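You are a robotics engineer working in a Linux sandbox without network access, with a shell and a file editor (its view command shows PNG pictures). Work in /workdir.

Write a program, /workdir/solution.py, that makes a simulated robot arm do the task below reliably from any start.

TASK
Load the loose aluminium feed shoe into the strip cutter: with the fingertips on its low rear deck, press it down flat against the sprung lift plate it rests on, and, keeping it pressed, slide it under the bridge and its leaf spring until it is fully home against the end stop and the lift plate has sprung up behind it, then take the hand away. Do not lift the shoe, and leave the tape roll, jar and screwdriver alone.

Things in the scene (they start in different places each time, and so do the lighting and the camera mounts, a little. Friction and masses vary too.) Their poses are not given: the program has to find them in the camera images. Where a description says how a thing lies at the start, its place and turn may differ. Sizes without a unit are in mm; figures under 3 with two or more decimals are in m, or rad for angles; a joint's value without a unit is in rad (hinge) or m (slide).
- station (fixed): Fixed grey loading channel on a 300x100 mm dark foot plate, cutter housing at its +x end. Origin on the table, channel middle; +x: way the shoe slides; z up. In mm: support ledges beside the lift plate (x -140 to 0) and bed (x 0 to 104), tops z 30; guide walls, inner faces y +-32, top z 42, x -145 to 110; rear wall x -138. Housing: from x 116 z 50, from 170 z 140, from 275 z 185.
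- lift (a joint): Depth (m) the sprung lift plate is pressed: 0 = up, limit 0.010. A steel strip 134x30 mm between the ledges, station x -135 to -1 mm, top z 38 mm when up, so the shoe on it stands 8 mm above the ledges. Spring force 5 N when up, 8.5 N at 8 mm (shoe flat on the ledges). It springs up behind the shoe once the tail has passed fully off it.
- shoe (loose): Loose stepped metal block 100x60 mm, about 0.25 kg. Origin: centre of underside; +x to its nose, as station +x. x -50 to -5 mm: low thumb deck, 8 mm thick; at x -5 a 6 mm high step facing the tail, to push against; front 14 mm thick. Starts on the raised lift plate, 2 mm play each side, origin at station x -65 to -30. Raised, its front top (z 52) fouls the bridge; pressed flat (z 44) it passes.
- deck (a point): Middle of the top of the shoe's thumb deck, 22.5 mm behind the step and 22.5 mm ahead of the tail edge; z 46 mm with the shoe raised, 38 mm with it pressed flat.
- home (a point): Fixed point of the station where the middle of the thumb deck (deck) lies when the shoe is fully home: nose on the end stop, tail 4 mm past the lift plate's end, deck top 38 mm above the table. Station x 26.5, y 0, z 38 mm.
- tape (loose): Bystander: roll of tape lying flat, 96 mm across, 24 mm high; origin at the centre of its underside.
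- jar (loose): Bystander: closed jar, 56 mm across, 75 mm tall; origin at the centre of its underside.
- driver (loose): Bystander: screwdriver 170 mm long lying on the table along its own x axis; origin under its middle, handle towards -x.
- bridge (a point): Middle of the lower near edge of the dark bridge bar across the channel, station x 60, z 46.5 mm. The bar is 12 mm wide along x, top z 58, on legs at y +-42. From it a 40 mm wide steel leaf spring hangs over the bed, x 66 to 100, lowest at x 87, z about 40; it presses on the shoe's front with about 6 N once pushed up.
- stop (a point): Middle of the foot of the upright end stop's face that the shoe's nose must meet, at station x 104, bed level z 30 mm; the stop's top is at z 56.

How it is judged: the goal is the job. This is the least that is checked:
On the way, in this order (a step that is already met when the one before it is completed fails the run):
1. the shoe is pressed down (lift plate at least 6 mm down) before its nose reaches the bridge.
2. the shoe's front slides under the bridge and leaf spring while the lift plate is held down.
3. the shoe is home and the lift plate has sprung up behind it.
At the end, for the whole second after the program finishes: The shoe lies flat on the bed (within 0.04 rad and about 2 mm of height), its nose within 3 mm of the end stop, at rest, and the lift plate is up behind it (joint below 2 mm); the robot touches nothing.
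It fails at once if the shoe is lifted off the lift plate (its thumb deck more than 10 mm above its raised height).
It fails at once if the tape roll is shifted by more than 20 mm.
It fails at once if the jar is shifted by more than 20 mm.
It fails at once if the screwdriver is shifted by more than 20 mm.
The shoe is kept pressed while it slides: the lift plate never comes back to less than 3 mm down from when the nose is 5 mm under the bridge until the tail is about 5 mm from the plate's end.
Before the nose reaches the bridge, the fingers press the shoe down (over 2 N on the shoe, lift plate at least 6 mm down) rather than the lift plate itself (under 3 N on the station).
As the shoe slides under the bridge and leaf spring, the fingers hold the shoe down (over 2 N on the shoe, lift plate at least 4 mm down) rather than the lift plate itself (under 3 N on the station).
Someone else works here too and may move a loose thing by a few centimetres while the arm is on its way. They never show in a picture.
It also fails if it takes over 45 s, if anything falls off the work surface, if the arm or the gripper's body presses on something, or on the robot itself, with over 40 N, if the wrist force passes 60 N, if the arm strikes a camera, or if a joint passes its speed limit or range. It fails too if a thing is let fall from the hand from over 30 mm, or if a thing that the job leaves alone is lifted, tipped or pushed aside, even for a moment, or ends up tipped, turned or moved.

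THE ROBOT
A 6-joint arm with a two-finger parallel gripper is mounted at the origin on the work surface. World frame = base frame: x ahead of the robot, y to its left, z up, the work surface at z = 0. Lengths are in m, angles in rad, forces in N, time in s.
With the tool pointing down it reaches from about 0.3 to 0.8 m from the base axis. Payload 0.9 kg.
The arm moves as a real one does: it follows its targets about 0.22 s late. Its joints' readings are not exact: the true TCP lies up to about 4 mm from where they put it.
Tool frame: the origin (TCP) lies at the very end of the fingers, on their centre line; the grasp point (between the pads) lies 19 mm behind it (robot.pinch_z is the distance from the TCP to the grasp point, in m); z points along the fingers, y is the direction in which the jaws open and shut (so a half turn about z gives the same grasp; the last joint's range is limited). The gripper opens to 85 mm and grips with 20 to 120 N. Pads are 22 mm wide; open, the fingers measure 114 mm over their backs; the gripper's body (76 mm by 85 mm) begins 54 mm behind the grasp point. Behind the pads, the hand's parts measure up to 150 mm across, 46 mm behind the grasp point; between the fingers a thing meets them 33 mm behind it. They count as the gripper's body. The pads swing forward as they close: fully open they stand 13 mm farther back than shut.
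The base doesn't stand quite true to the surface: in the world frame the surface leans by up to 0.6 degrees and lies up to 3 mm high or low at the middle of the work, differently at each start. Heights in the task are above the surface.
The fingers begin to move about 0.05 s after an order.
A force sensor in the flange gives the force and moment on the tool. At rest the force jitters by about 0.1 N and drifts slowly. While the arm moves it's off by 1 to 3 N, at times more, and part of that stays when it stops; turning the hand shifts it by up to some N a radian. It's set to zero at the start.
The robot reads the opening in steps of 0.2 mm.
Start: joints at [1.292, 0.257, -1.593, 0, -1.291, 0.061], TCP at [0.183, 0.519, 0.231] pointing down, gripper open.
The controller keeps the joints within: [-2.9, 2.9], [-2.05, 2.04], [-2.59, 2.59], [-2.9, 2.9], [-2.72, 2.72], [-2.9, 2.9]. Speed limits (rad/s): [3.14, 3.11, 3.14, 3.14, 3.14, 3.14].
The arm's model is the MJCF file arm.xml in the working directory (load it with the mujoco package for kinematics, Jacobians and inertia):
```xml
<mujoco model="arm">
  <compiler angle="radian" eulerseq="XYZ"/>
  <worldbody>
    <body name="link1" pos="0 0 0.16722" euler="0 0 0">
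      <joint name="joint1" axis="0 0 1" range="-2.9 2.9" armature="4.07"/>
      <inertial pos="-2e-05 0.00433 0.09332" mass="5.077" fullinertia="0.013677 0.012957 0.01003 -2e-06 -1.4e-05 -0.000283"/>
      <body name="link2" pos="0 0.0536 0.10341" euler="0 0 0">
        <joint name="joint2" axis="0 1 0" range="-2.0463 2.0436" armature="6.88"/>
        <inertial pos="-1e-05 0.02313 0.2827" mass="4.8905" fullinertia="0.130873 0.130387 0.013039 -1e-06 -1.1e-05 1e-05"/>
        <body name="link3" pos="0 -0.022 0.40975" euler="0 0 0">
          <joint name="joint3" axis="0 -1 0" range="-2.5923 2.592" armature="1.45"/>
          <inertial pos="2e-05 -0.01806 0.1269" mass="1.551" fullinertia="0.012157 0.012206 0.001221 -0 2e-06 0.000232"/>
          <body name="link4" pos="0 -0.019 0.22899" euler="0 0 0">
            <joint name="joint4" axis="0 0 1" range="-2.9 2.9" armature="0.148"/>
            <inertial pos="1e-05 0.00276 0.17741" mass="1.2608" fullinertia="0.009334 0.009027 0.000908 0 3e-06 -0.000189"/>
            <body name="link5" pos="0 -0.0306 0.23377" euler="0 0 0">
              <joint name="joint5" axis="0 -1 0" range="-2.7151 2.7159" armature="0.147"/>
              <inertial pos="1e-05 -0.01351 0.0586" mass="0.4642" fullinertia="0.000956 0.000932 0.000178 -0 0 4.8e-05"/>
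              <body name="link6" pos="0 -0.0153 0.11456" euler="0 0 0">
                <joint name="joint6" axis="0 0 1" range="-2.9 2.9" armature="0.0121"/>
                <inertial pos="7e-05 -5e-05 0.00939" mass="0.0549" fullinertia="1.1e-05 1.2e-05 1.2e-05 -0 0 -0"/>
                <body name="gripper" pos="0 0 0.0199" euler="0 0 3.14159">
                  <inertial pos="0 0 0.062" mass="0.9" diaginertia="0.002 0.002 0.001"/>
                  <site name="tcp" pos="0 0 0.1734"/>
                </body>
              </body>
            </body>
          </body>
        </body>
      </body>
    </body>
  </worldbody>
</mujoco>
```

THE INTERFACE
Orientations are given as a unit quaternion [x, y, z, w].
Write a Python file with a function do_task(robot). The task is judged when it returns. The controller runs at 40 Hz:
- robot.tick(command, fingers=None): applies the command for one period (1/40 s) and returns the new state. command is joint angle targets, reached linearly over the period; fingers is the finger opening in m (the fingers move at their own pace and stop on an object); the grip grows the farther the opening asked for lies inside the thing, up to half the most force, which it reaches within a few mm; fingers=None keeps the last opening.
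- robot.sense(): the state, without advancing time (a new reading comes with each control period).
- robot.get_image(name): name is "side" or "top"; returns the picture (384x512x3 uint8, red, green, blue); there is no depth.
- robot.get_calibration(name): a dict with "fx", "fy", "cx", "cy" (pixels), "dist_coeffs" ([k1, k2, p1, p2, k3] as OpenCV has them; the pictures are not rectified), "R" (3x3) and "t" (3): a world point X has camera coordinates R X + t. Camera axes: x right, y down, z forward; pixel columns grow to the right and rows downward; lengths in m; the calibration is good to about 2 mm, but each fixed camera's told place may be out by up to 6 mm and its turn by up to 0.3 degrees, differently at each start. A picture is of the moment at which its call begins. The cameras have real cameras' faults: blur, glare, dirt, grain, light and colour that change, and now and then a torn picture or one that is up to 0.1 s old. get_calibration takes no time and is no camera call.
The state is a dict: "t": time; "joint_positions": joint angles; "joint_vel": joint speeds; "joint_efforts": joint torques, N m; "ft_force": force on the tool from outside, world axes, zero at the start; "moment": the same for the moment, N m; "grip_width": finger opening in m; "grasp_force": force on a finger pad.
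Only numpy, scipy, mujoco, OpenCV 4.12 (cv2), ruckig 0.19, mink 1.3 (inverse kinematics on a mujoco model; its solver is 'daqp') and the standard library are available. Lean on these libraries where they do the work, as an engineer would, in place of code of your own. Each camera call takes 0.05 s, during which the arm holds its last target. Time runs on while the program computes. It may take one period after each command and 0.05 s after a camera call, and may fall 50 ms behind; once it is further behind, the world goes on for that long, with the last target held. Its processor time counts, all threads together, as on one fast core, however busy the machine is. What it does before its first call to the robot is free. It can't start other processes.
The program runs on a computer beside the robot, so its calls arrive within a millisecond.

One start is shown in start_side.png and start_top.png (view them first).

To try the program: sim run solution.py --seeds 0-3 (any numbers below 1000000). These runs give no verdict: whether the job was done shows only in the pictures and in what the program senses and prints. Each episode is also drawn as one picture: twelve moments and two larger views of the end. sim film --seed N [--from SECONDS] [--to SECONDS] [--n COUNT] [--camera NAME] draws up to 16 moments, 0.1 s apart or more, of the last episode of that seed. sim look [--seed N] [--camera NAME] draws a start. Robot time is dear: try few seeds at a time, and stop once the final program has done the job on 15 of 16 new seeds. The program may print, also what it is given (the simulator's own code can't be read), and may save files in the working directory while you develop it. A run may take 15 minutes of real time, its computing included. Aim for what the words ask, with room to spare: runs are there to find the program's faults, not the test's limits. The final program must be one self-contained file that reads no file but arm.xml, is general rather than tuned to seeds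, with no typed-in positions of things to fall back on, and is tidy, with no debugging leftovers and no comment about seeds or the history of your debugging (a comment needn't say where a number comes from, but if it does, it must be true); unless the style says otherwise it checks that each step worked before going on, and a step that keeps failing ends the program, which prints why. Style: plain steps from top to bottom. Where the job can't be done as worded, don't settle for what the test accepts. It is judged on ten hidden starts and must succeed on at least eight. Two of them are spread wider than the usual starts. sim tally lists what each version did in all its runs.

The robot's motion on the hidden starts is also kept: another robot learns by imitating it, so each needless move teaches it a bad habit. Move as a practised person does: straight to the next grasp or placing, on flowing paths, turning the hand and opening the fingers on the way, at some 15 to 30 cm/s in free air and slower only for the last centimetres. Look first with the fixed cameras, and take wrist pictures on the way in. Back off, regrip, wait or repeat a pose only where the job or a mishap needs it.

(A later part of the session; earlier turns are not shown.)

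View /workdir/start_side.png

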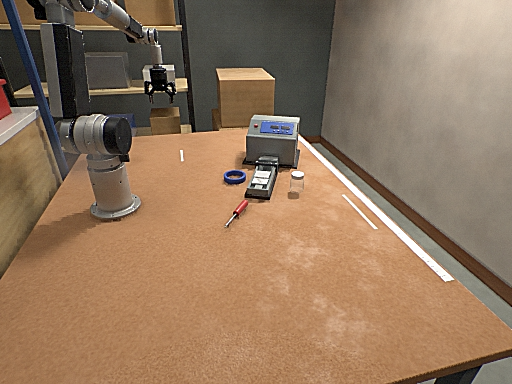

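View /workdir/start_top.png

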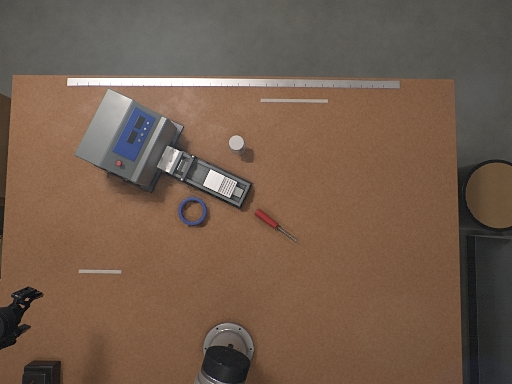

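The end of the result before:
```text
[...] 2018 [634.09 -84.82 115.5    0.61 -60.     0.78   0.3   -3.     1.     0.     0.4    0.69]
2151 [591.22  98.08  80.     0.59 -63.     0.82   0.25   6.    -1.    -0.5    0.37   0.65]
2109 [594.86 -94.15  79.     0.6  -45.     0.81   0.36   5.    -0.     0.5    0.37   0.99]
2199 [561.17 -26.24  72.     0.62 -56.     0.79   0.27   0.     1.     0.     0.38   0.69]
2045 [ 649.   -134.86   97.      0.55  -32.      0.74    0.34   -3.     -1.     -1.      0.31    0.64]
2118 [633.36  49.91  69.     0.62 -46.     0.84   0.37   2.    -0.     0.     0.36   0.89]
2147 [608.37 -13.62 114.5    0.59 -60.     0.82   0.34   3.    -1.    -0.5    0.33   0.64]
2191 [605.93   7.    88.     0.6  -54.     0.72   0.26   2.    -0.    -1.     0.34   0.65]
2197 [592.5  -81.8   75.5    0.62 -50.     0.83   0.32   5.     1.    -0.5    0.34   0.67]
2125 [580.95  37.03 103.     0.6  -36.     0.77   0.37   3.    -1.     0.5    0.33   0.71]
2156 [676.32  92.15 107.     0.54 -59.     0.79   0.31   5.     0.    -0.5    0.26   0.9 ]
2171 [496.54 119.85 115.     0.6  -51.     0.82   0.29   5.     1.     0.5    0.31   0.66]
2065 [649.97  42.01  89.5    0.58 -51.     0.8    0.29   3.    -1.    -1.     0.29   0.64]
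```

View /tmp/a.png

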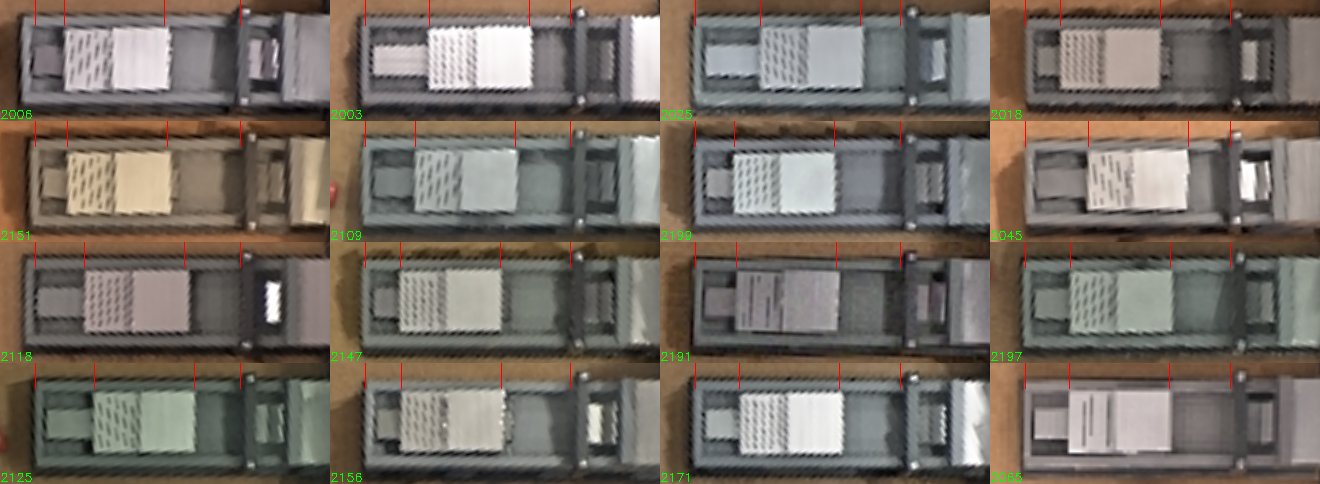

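```bash
cd /workdir; awk 'length>120' solution.py; sim run solution.py --seeds 1000 | grep -v drawn; sim run solution.py --seeds 1007 | grep -v drawn;  sim run solution.py --seeds 5000-5007
```

```text
seed 1000: ran (10.84 s, 0.37 s of it while the program computed)
  peaks (forces smoothed over 0.04 s; joint_speed as a share of its limit): {'wrist_N': 33.28, 'joint_speed': 0.2}
  printed:
    The shoe is home: seen at x = 54 mm, home is 54 mm.
1 run
seed 1007: ran (11.55 s, 0.8 s of it while the program computed)
  peaks (forces smoothed over 0.04 s; joint_speed as a share of its limit): {'wrist_N': 35.07, 'joint_speed': 0.2}
  printed:
    The shoe is home: seen at x = 55 mm, home is 54 mm.
1 run
seed 5000: ran (10.64 s, 0.19 s of it while the program computed)
  peaks (forces smoothed over 0.04 s; joint_speed as a share of its limit): {'wrist_N': 33.24, 'joint_speed': 0.21}
  printed:
    The shoe is home: seen at x = 54 mm, home is 54 mm.
seed 5001: ran (11.12 s, 0.2 s of it while the program computed)
  peaks (forces smoothed over 0.04 s; joint_speed as a share of its limit): {'wrist_N': 32.55, 'joint_speed': 0.26}
  printed:
    The shoe is home: seen at x = 54 mm, home is 54 mm.
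seed 5002: ran (10.55 s, 0.23 s of it while the program computed)
  peaks (forces smoothed over 0.04 s; joint_speed as a share of its limit): {'wrist_N': 36.3, 'joint_speed': 0.25}
  printed:
    The shoe is home: seen at x = 55 mm, home is 54 mm.
seed 5003: ran (11.26 s, 0.11 s of it while the program computed)
  peaks (forces smoothed over 0.04 s; joint_speed as a share of its limit): {'wrist_N': 32.19, 'joint_speed': 0.25}
  printed:
    The shoe is home: seen at x = 54 mm, home is 54 mm.
seed 5004: ran (11.24 s, 0.12 s of it while the program computed)
  peaks (forces smoothed over 0.04 s; joint_speed as a share of its limit): {'wrist_N': 30.88, 'joint_speed': 0.28}
  printed:
    The shoe is home: seen at x = 54 mm, home is 54 mm.
seed 5005: ran (9.91 s, 0.11 s of it while the program computed)
  peaks (forces smoothed over 0.04 s; joint_speed as a share of its limit): {'wrist_N': 33.97, 'joint_speed': 0.28}
  printed:
    The shoe is home: seen at x = 52 mm, home is 54 mm.
seed 5006: ran (10.97 s, 0.25 s of it while the program computed)
  peaks (forces smoothed over 0.04 s; joint_speed as a share of its limit): {'wrist_N': 30.22, 'joint_speed': 0.25}
  printed:
    The shoe is home: seen at x = 54 mm, home is 54 mm.
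seed 5007: ran (11.15 s, 0.17 s of it while the program computed)
  peaks (forces smoothed over 0.04 s; joint_speed as a share of its limit): {'wrist_N': 29.57, 'joint_speed': 0.26}
  printed:
    The shoe is home: seen at x = 54 mm, home is 54 mm.
seed 5000 drawn, picture: /workdir/pics/film_59_5000.png
seed 5001 drawn, picture: /workdir/pics/film_59_5001.png
seed 5002 drawn, picture: /workdir/pics/film_59_5002.png
seed 5003 drawn, picture: /workdir/pics/film_59_5003.png
seed 5004 drawn, picture: /workdir/pics/film_59_5004.png
seed 5005 drawn, picture: /workdir/pics/film_59_5005.png
seed 5006 drawn, picture: /workdir/pics/film_59_5006.png
seed 5007 drawn, picture: /workdir/pics/film_59_5007.png
8 run
```

```bash
cd /workdir; sim run solution.py --seeds 5008-5015; cat > dev/ends.py <<'E'
import cv2,glob,numpy as np
for k,name in ((0,'a'),(8,'b')):
    o=[]
    for s in range(5000+k,5008+k):
        f=cv2.imread(sorted(glob.glob(f'/workdir/pics/film_*_{s}.png'))[-1])
        top=cv2.resize(f[790:990,170:420],None,fx=1.5,fy=1.5,interpolation=cv2.INTER_CUBIC); side=cv2.resize(f[850:970,820:970],(375,300),interpolation=cv2.INTER_CUBIC)
        cv2.putText(top,str(s),(3,20),0,.6,(0,255,0)); o.append(np.hstack([top,side]))
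    cv2.imwrite(f'/tmp/{name}.png',np.vstack([np.hstack(o[i*2:i*2+2]) for i in range(4)]))
E
python dev/ends.py
```

View /tmp/a.png

View /tmp/b.png

```text
seed 5008: ran (11.53 s, 0.16 s of it while the program computed)
  peaks (forces smoothed over 0.04 s; joint_speed as a share of its limit): {'wrist_N': 30.27, 'joint_speed': 0.31}
  printed:
    The shoe is home: seen at x = 54 mm, home is 54 mm.
seed 5009: ran (11.22 s, 0.19 s of it while the program computed)
  peaks (forces smoothed over 0.04 s; joint_speed as a share of its limit): {'wrist_N': 34.47, 'joint_speed': 0.21}
  printed:
    The shoe is home: seen at x = 53 mm, home is 54 mm.
seed 5010: ran (10.69 s, 0.12 s of it while the program computed)
  peaks (forces smoothed over 0.04 s; joint_speed as a share of its limit): {'wrist_N': 34.23, 'joint_speed': 0.23}
  printed:
    The shoe is home: seen at x = 54 mm, home is 54 mm.
seed 5011: ran (10.63 s, 0.26 s of it while the program computed)
  peaks (forces smoothed over 0.04 s; joint_speed as a share of its limit): {'wrist_N': 35.92, 'joint_speed': 0.2}
  printed:
    The shoe is home: seen at x = 54 mm, home is 54 mm.
seed 5012: ran (10.77 s, 0.19 s of it while the program computed)
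  peaks (forces smoothed over 0.04 s; joint_speed as a share of its limit): {'wrist_N': 33.52, 'joint_speed': 0.25}
  printed:
    The shoe is home: seen at x = 54 mm, home is 54 mm.
seed 5013: ran (10.04 s, 0.12 s of it while the program computed)
  peaks (forces smoothed over 0.04 s; joint_speed as a share of its limit): {'wrist_N': 34.21, 'joint_speed': 0.19}
  printed:
    The shoe is home: seen at x = 54 mm, home is 54 mm.
seed 5014: ran (10.44 s, 0.19 s of it while the program computed)
  peaks (forces smoothed over 0.04 s; joint_speed as a share of its limit): {'wrist_N': 32.18, 'joint_speed': 0.28}
  printed:
    The shoe is home: seen at x = 53 mm, home is 54 mm.
seed 5015: ran (11.02 s, 0.22 s of it while the program computed)
  peaks (forces smoothed over 0.04 s; joint_speed as a share of its limit): {'wrist_N': 34.86, 'joint_speed': 0.27}
  printed:
    The shoe is home: seen at x = 54 mm, home is 54 mm.
seed 5008 drawn, picture: /workdir/pics/film_67_5008.png
seed 5009 drawn, picture: /workdir/pics/film_67_5009.png
seed 5010 drawn, picture: /workdir/pics/film_67_5010.png
seed 5011 drawn, picture: /workdir/pics/film_67_5011.png
seed 5012 drawn, picture: /workdir/pics/film_67_5012.png
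seed 5013 drawn, picture: /workdir/pics/film_67_5013.png
seed 5014 drawn, picture: /workdir/pics/film_67_5014.png
seed 5015 drawn, picture: /workdir/pics/film_67_5015.png
8 run
```

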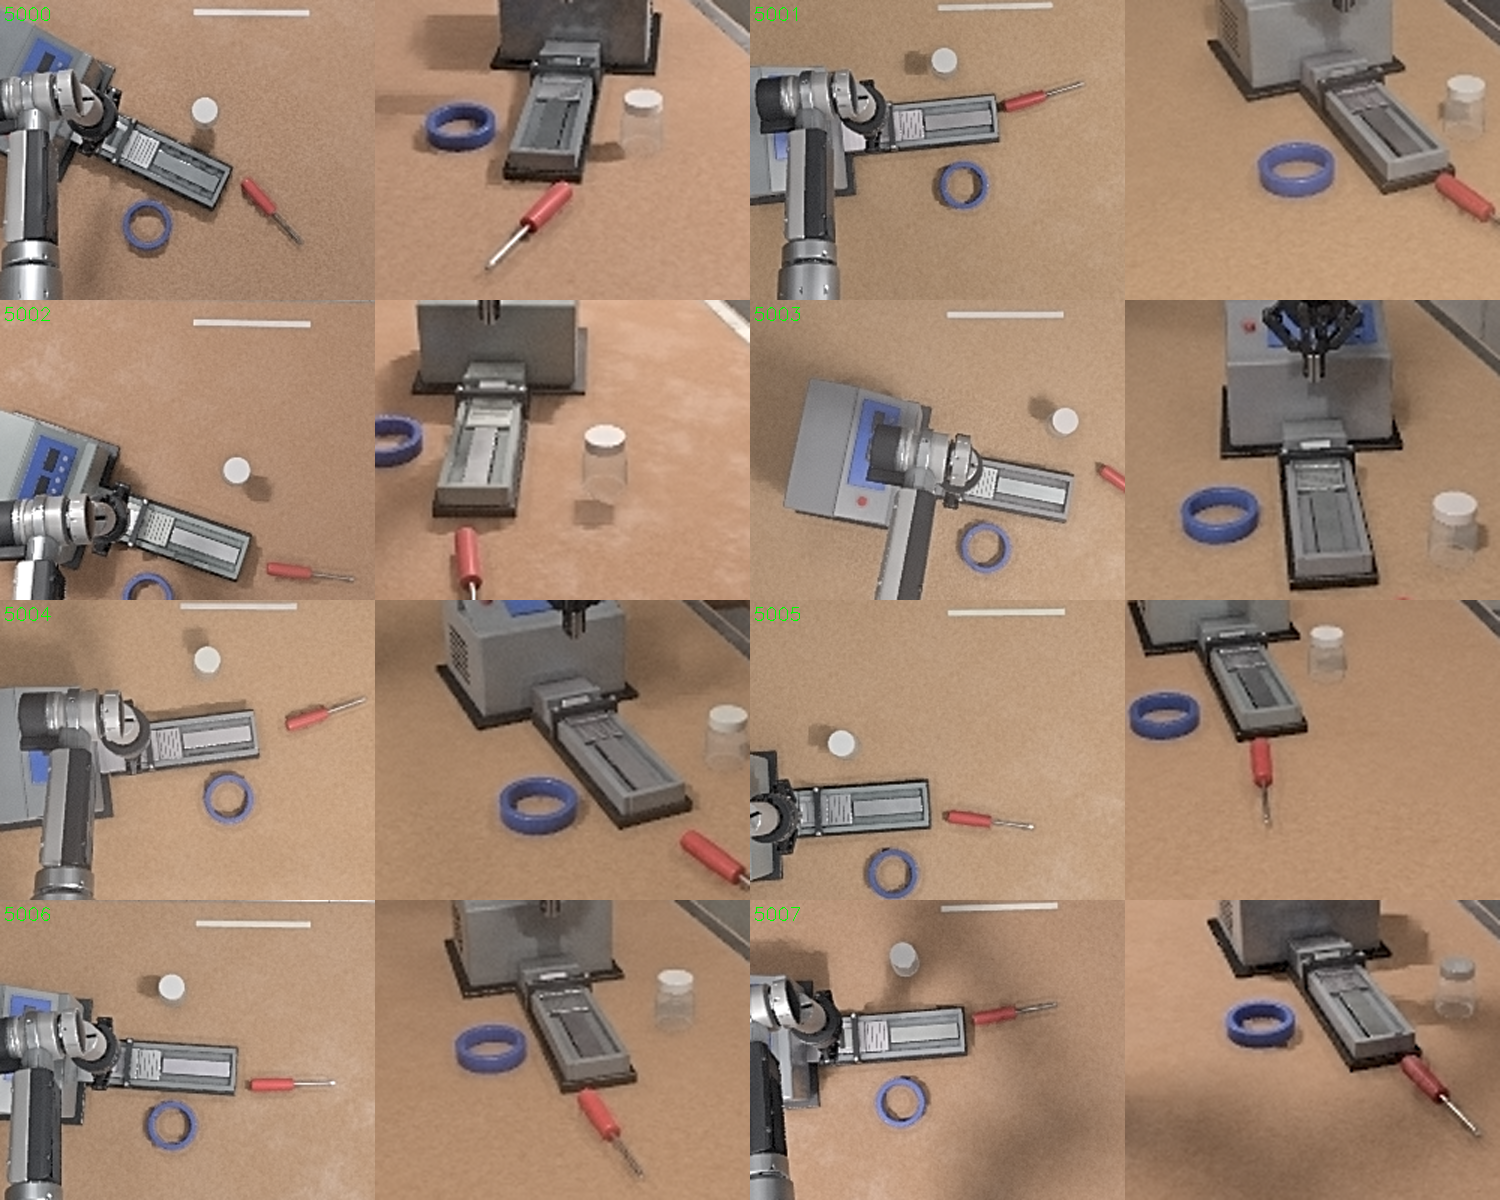

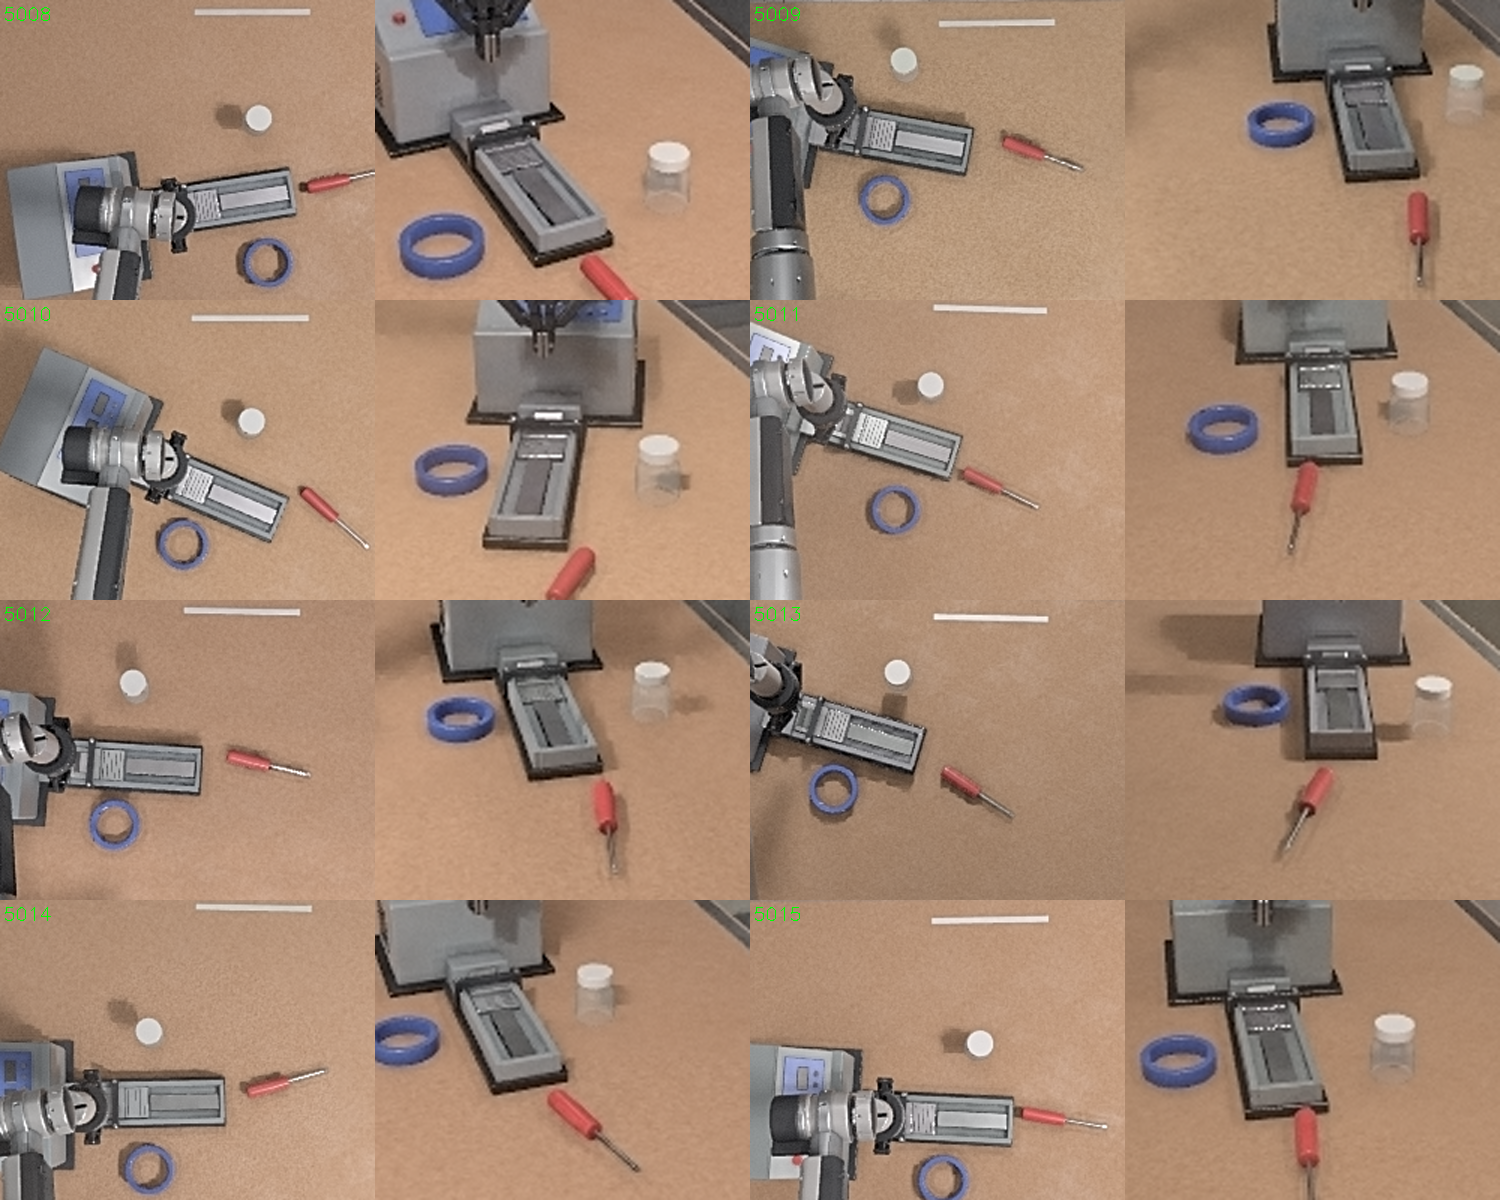

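```bash
cd /workdir; python - <<'E'
import cv2,glob,numpy as np
o=[]
for s in range(5000,5016):
    f=cv2.imread(sorted(glob.glob(f'pics/film_*_{s}.png'))[-1]); a=f[80:160,105:205]; b=f[530:610,1005:1105]
    o.append(cv2.resize(np.hstack([a,cv2.convertScaleAbs(cv2.absdiff(a,b),alpha=3)]),None,fx=2,fy=2,interpolation=cv2.INTER_CUBIC))
cv2.imwrite('/tmp/a.png',np.vstack([np.hstack(o[i*4:i*4+4]) for i in range(4)]))
E
sim tally; rm -rf __pycache__; sed -n '15,82p;290,400p' solution.py
```

View /tmp/a.png

```text
version 1, dev/capture.py: 2 runs, on seeds 0-1; peak wrist force 0 N, highest fall 0 mm, largest shift of a thing to be left alone 0 mm
version 2, dev/capture.py: 24 runs, on seeds 2-23,1000,1007; peak wrist force 0 N, highest fall 0 mm, largest shift of a thing to be left alone 0 mm
version 3, dev/probe.py: 1 runs, on seeds 0; peak wrist force 36 N, highest fall 0 mm, largest shift of a thing to be left alone 0 mm
version 4, dev/logged.py: 3 runs, on seeds 1-3; peak wrist force 37 N, highest fall 0 mm, largest shift of a thing to be left alone 0 mm
version 5, dev/logged.py: 6 runs, on seeds 4-9; peak wrist force 35 N, highest fall 0 mm, largest shift of a thing to be left alone 0 mm
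version 6, dev/moved.py: 3 runs, on seeds 10-12; peak wrist force 38 N, highest fall 0 mm, largest shift of a thing to be left alone 0 mm
version 7, dev/short.py: 1 runs, on seeds 13; peak wrist force 10 N, highest fall 0 mm, largest shift of a thing to be left alone 0 mm
version 8, dev/short.py: 1 runs, on seeds 13; peak wrist force 34 N, highest fall 0 mm, largest shift of a thing to be left alone 0 mm
version 9, solution.py: 8 runs, on seeds 1000-1007; peak wrist force 40 N, highest fall 0 mm, largest shift of a thing to be left alone 0 mm
version 10, solution.py as it stands: 18 runs, on seeds 1000,1007,5000-5015; peak wrist force 36 N, highest fall 0 mm, largest shift of a thing to be left alone 0 mm
PERIOD = 1 / 40
ATTEMPTS = 3

# The job
SHOE_HOME = 54          # x of the shoe's origin with its nose on the end stop
SHOE_AT_BRIDGE = 10     # the same with its nose at the bridge
SHOE_SEATED = 51        # the least that counts as home; its tail is off the lift plate by then
PRESS_POINT = -27.5     # x on the shoe of the middle of the thumb deck
DECK_RAISED = 46
DECK_FLAT = 38
DECK_HOME = 26.5        # x of the middle of the deck of a shoe that is home
STEP_HOME = 38          # x of the fingertips when they lie against that shoe's step
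PLACE_ERROR = 12        # allowance for the errors of camera, arm and table together
REACH = (300, 830)      # from the base axis
LAST_LOOK = 125         # the hand this near the deck, as the camera sees it, is about to hide the shoe
LAST_JOINT_RANGE = 2.65  # rad, with room to spare

# Speeds (mm/s) and forces
FREE_SPEED = 270
FREE_ACCELERATION = 700
TOUCH_SPEED = 22
PRESS_SPEED = 11
SLIDE_SPEED = 70
SEAT_SPEED = 24
SLIDE_ACCELERATION = 200
TOUCH_FORCE = 2.2       # the lift plate begins to yield
FLAT_FORCE = 10         # more than the lift spring gives: the shoe lies on the ledges
HOLD_FORCE = 19
SEAT_FORCE = 24         # more than the leaf spring and friction give: the nose is on the stop
HOLD_GAIN = 0.25        # mm/s of height correction to each N of error in the hold
KNOCK_FORCE = 15        # in free air
SAFE_FORCE = 48         # in contact
PRESS_LEAD = 2.2        # how far the target may run ahead while pressing; the arm gives about 1 mm to 12 N
HOLD_DEPTH = 1.3        # how far it lies below the flat deck as the slide begins

# What the top camera sees, in painting order: x from, x to, y from, y to, z from, z to, grey of the top.
LIFT_BOXES = [
    (-145, 0, -42, 42, 6, 30, 0.35),       # ledges
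    (-135, -1, -15, 15, 34, 38, 0.6),      # lift plate
]
STATION_BOXES = [
    (-150, 150, -50, 50, 0, 6, 0.15),      # foot plate
    (0, 110, -42, 42, 6, 30, 0.42),        # bed
    *LIFT_BOXES,
    (-145, 110, 32, 42, 30, 42, 0.5),      # guide walls
    (-145, 110, -42, -32, 30, 42, 0.5),
    (-145, -138, -42, 42, 30, 42, 0.5),    # rear wall
    (72, 104, -32, 32, 30, 30, 0.2),       # shade under the leaf spring
    (72, 87, -20, 20, 42, 42, 0.3),        # leaf spring
    (87, 100, -20, 20, 42, 42, 0.55),
    (104, 116, -42, 42, 30, 56, 0.42),     # end stop
    (116, 170, -42, 42, 50, 50, 0.58),     # mouth of the housing
    (60, 72, -47, 47, 46, 58, 0.25),       # bridge
    (63, 69, 39, 45, 60, 60, 0.6),         # its screw heads
    (63, 69, -45, -39, 60, 60, 0.6),
]
SHOE_BOXES = [
    (-54, -50, -15, 15, 38, 38, 0.38),     # shade behind the tail
    (-50, -5, -30, 30, 46, 46, 0.7),       # thumb deck
    (-5, 50, -30, 30, 52, 52, 0.8),        # front
]
TABLE_GREY = 0.45
CHANNEL_GREY = 0.35
SURE_MATCH = 0.62       # correlation at which no other place for the station need be tried
STATION_MATCH = 0.35    # least correlation that counts as seen
SHOE_MATCH = 0.45
COVERED_MATCH = 0.28    # the same for a shoe with its front under the bridge


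def ease(share):
    share = np.clip(share, 0, 1)
    return share * share * (3 - 2 * share)


# ---------------------------------------------------------------- the steps

def survey(robot, cal):
    """Find the station and the shoe."""
    for _ in range(ATTEMPTS):
        image = picture(robot, frames=3)
        match, pose = fit_station(image, cal)
        shoe = fit_shoe(image, cal, pose)
        if match > STATION_MATCH and shoe is not None:
            return pose, shoe
    raise StepFailed("the station and its shoe do not show in the top camera")


def reach(arm, cal, shoe):
    """Arc over the housing and down to just above the deck, turning the jaws across the channel.

    Just before the hand hides the shoe, look whether it has been moved, and bend the path to it.
    """
    hover = np.array([shoe + PRESS_POINT, 0, DECK_RAISED + PLACE_ERROR])
    path = [arm.target, [*hover[:2], arm.target[2] + 20], hover]
    heading, hand_turn = arm.heading, arm.turn_to_square(hover)
    shift, looked_at = 0, None
    for point, share in sweep(arm, path, TOUCH_SPEED):
        if looked_at is not None:
            point[0] += shift * ease((share - looked_at) / (1 - looked_at))
        arm.heading = heading + hand_turn * ease(share / 0.8)
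        arm.move(point)
        if np.linalg.norm(arm.force()) > KNOCK_FORCE:
            raise StepFailed("the hand met something on its way")
        hand_and_wrist = as_seen_at(DECK_RAISED, arm.position() + [[0, 0, 100], [0, 0, 330]], cal, arm.pose)
        if looked_at is None and np.linalg.norm(hand_and_wrist - hover[:2], axis=1).min() < LAST_LOOK:
            looked_at, shift = share, shoe_shift(arm, cal, shoe)


def shoe_shift(arm, cal, shoe):
    """How far the shoe has been moved along the channel; a move counts once two pictures agree on it."""
    first = fit_shoe(picture(arm.robot), cal, arm.pose)
    if first is not None and abs(first - shoe) <= 3:
        return 0
    second = fit_shoe(picture(arm.robot), cal, arm.pose)
    if first is None or second is None or abs(second - first) > 3 or second > SHOE_AT_BRIDGE:
        return 0
    return second - shoe


def press(arm):
    """Come down on the deck and press the shoe flat on the ledges."""
    arm.tare()
    while arm.force()[2] < FLAT_FORCE:
        if arm.position()[2] < DECK_FLAT - PLACE_ERROR:
            raise StepFailed("the fingertips found nothing to press")
        if arm.force()[2] < TOUCH_FORCE:
            arm.advance([0, 0, -TOUCH_SPEED])
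        else:
            lead = arm.position()[2] - arm.target[2]
            arm.advance([0, 0, -np.clip((PRESS_LEAD - lead) / PERIOD, 0, PRESS_SPEED)])
    if arm.position()[2] > DECK_FLAT + PLACE_ERROR:
        raise StepFailed("the shoe would not go down")
    arm.target[2] = arm.position()[2] - HOLD_DEPTH


def slide(arm):
    """Slide the shoe along, only while it is held flat, until it stops against the end stop."""
    speed = 0
    while -arm.force()[0] < SEAT_FORCE:
        x, _, z = arm.position()
        if x > STEP_HOME + PLACE_ERROR:
            raise StepFailed("the shoe did not meet the end stop")
        if z < DECK_FLAT - PLACE_ERROR:
            raise StepFailed("the fingertips came off the deck")
        hold = arm.force()[2]
        wanted = np.interp(arm.target[0], [0, DECK_HOME], [SLIDE_SPEED, SEAT_SPEED]) if hold >= FLAT_FORCE else 0
        speed = min(wanted, speed + SLIDE_ACCELERATION * PERIOD)
        arm.advance([speed, 0, HOLD_GAIN * (hold - HOLD_FORCE)])
    if arm.position()[0] < DECK_HOME - PLACE_ERROR:
        raise StepFailed("the shoe stuck on the way")


def withdraw(arm):
    """Take the load off, rise clear of the step and the bridge, and leave the deck in the camera's view."""
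    here = arm.position()
    top = max(150, here[2] + 60)
    path = [here, here + [-12, 0, 40], [*here[:2], top - 25], [85, 0, top]]
    for point, _ in sweep(arm, path):
        arm.move(point)
    for _ in range(4):   # the arm trails its target
        arm.move(arm.target)


def do_task(robot):
    model = mujoco.MjModel.from_xml_path("arm.xml")
    cal = robot.get_calibration("top")
    try:
        pose, shoe = survey(robot, cal)
    except StepFailed as reason:
        print(f"Stopped: {reason}.")
        return
    arm = Arm(robot, model, pose)

    for _ in range(ATTEMPTS):
        try:
            reach(arm, cal, shoe)
            press(arm)
            slide(arm)
        except StepFailed as reason:
```

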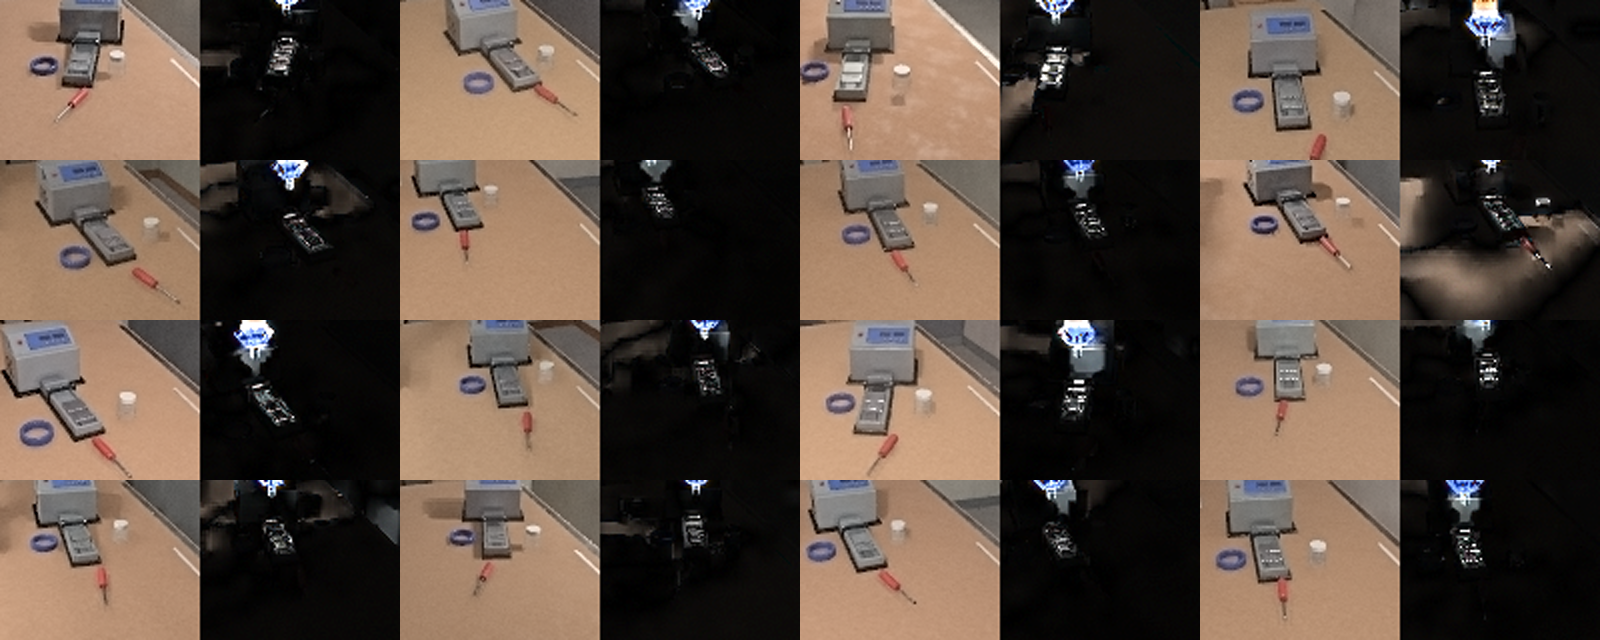

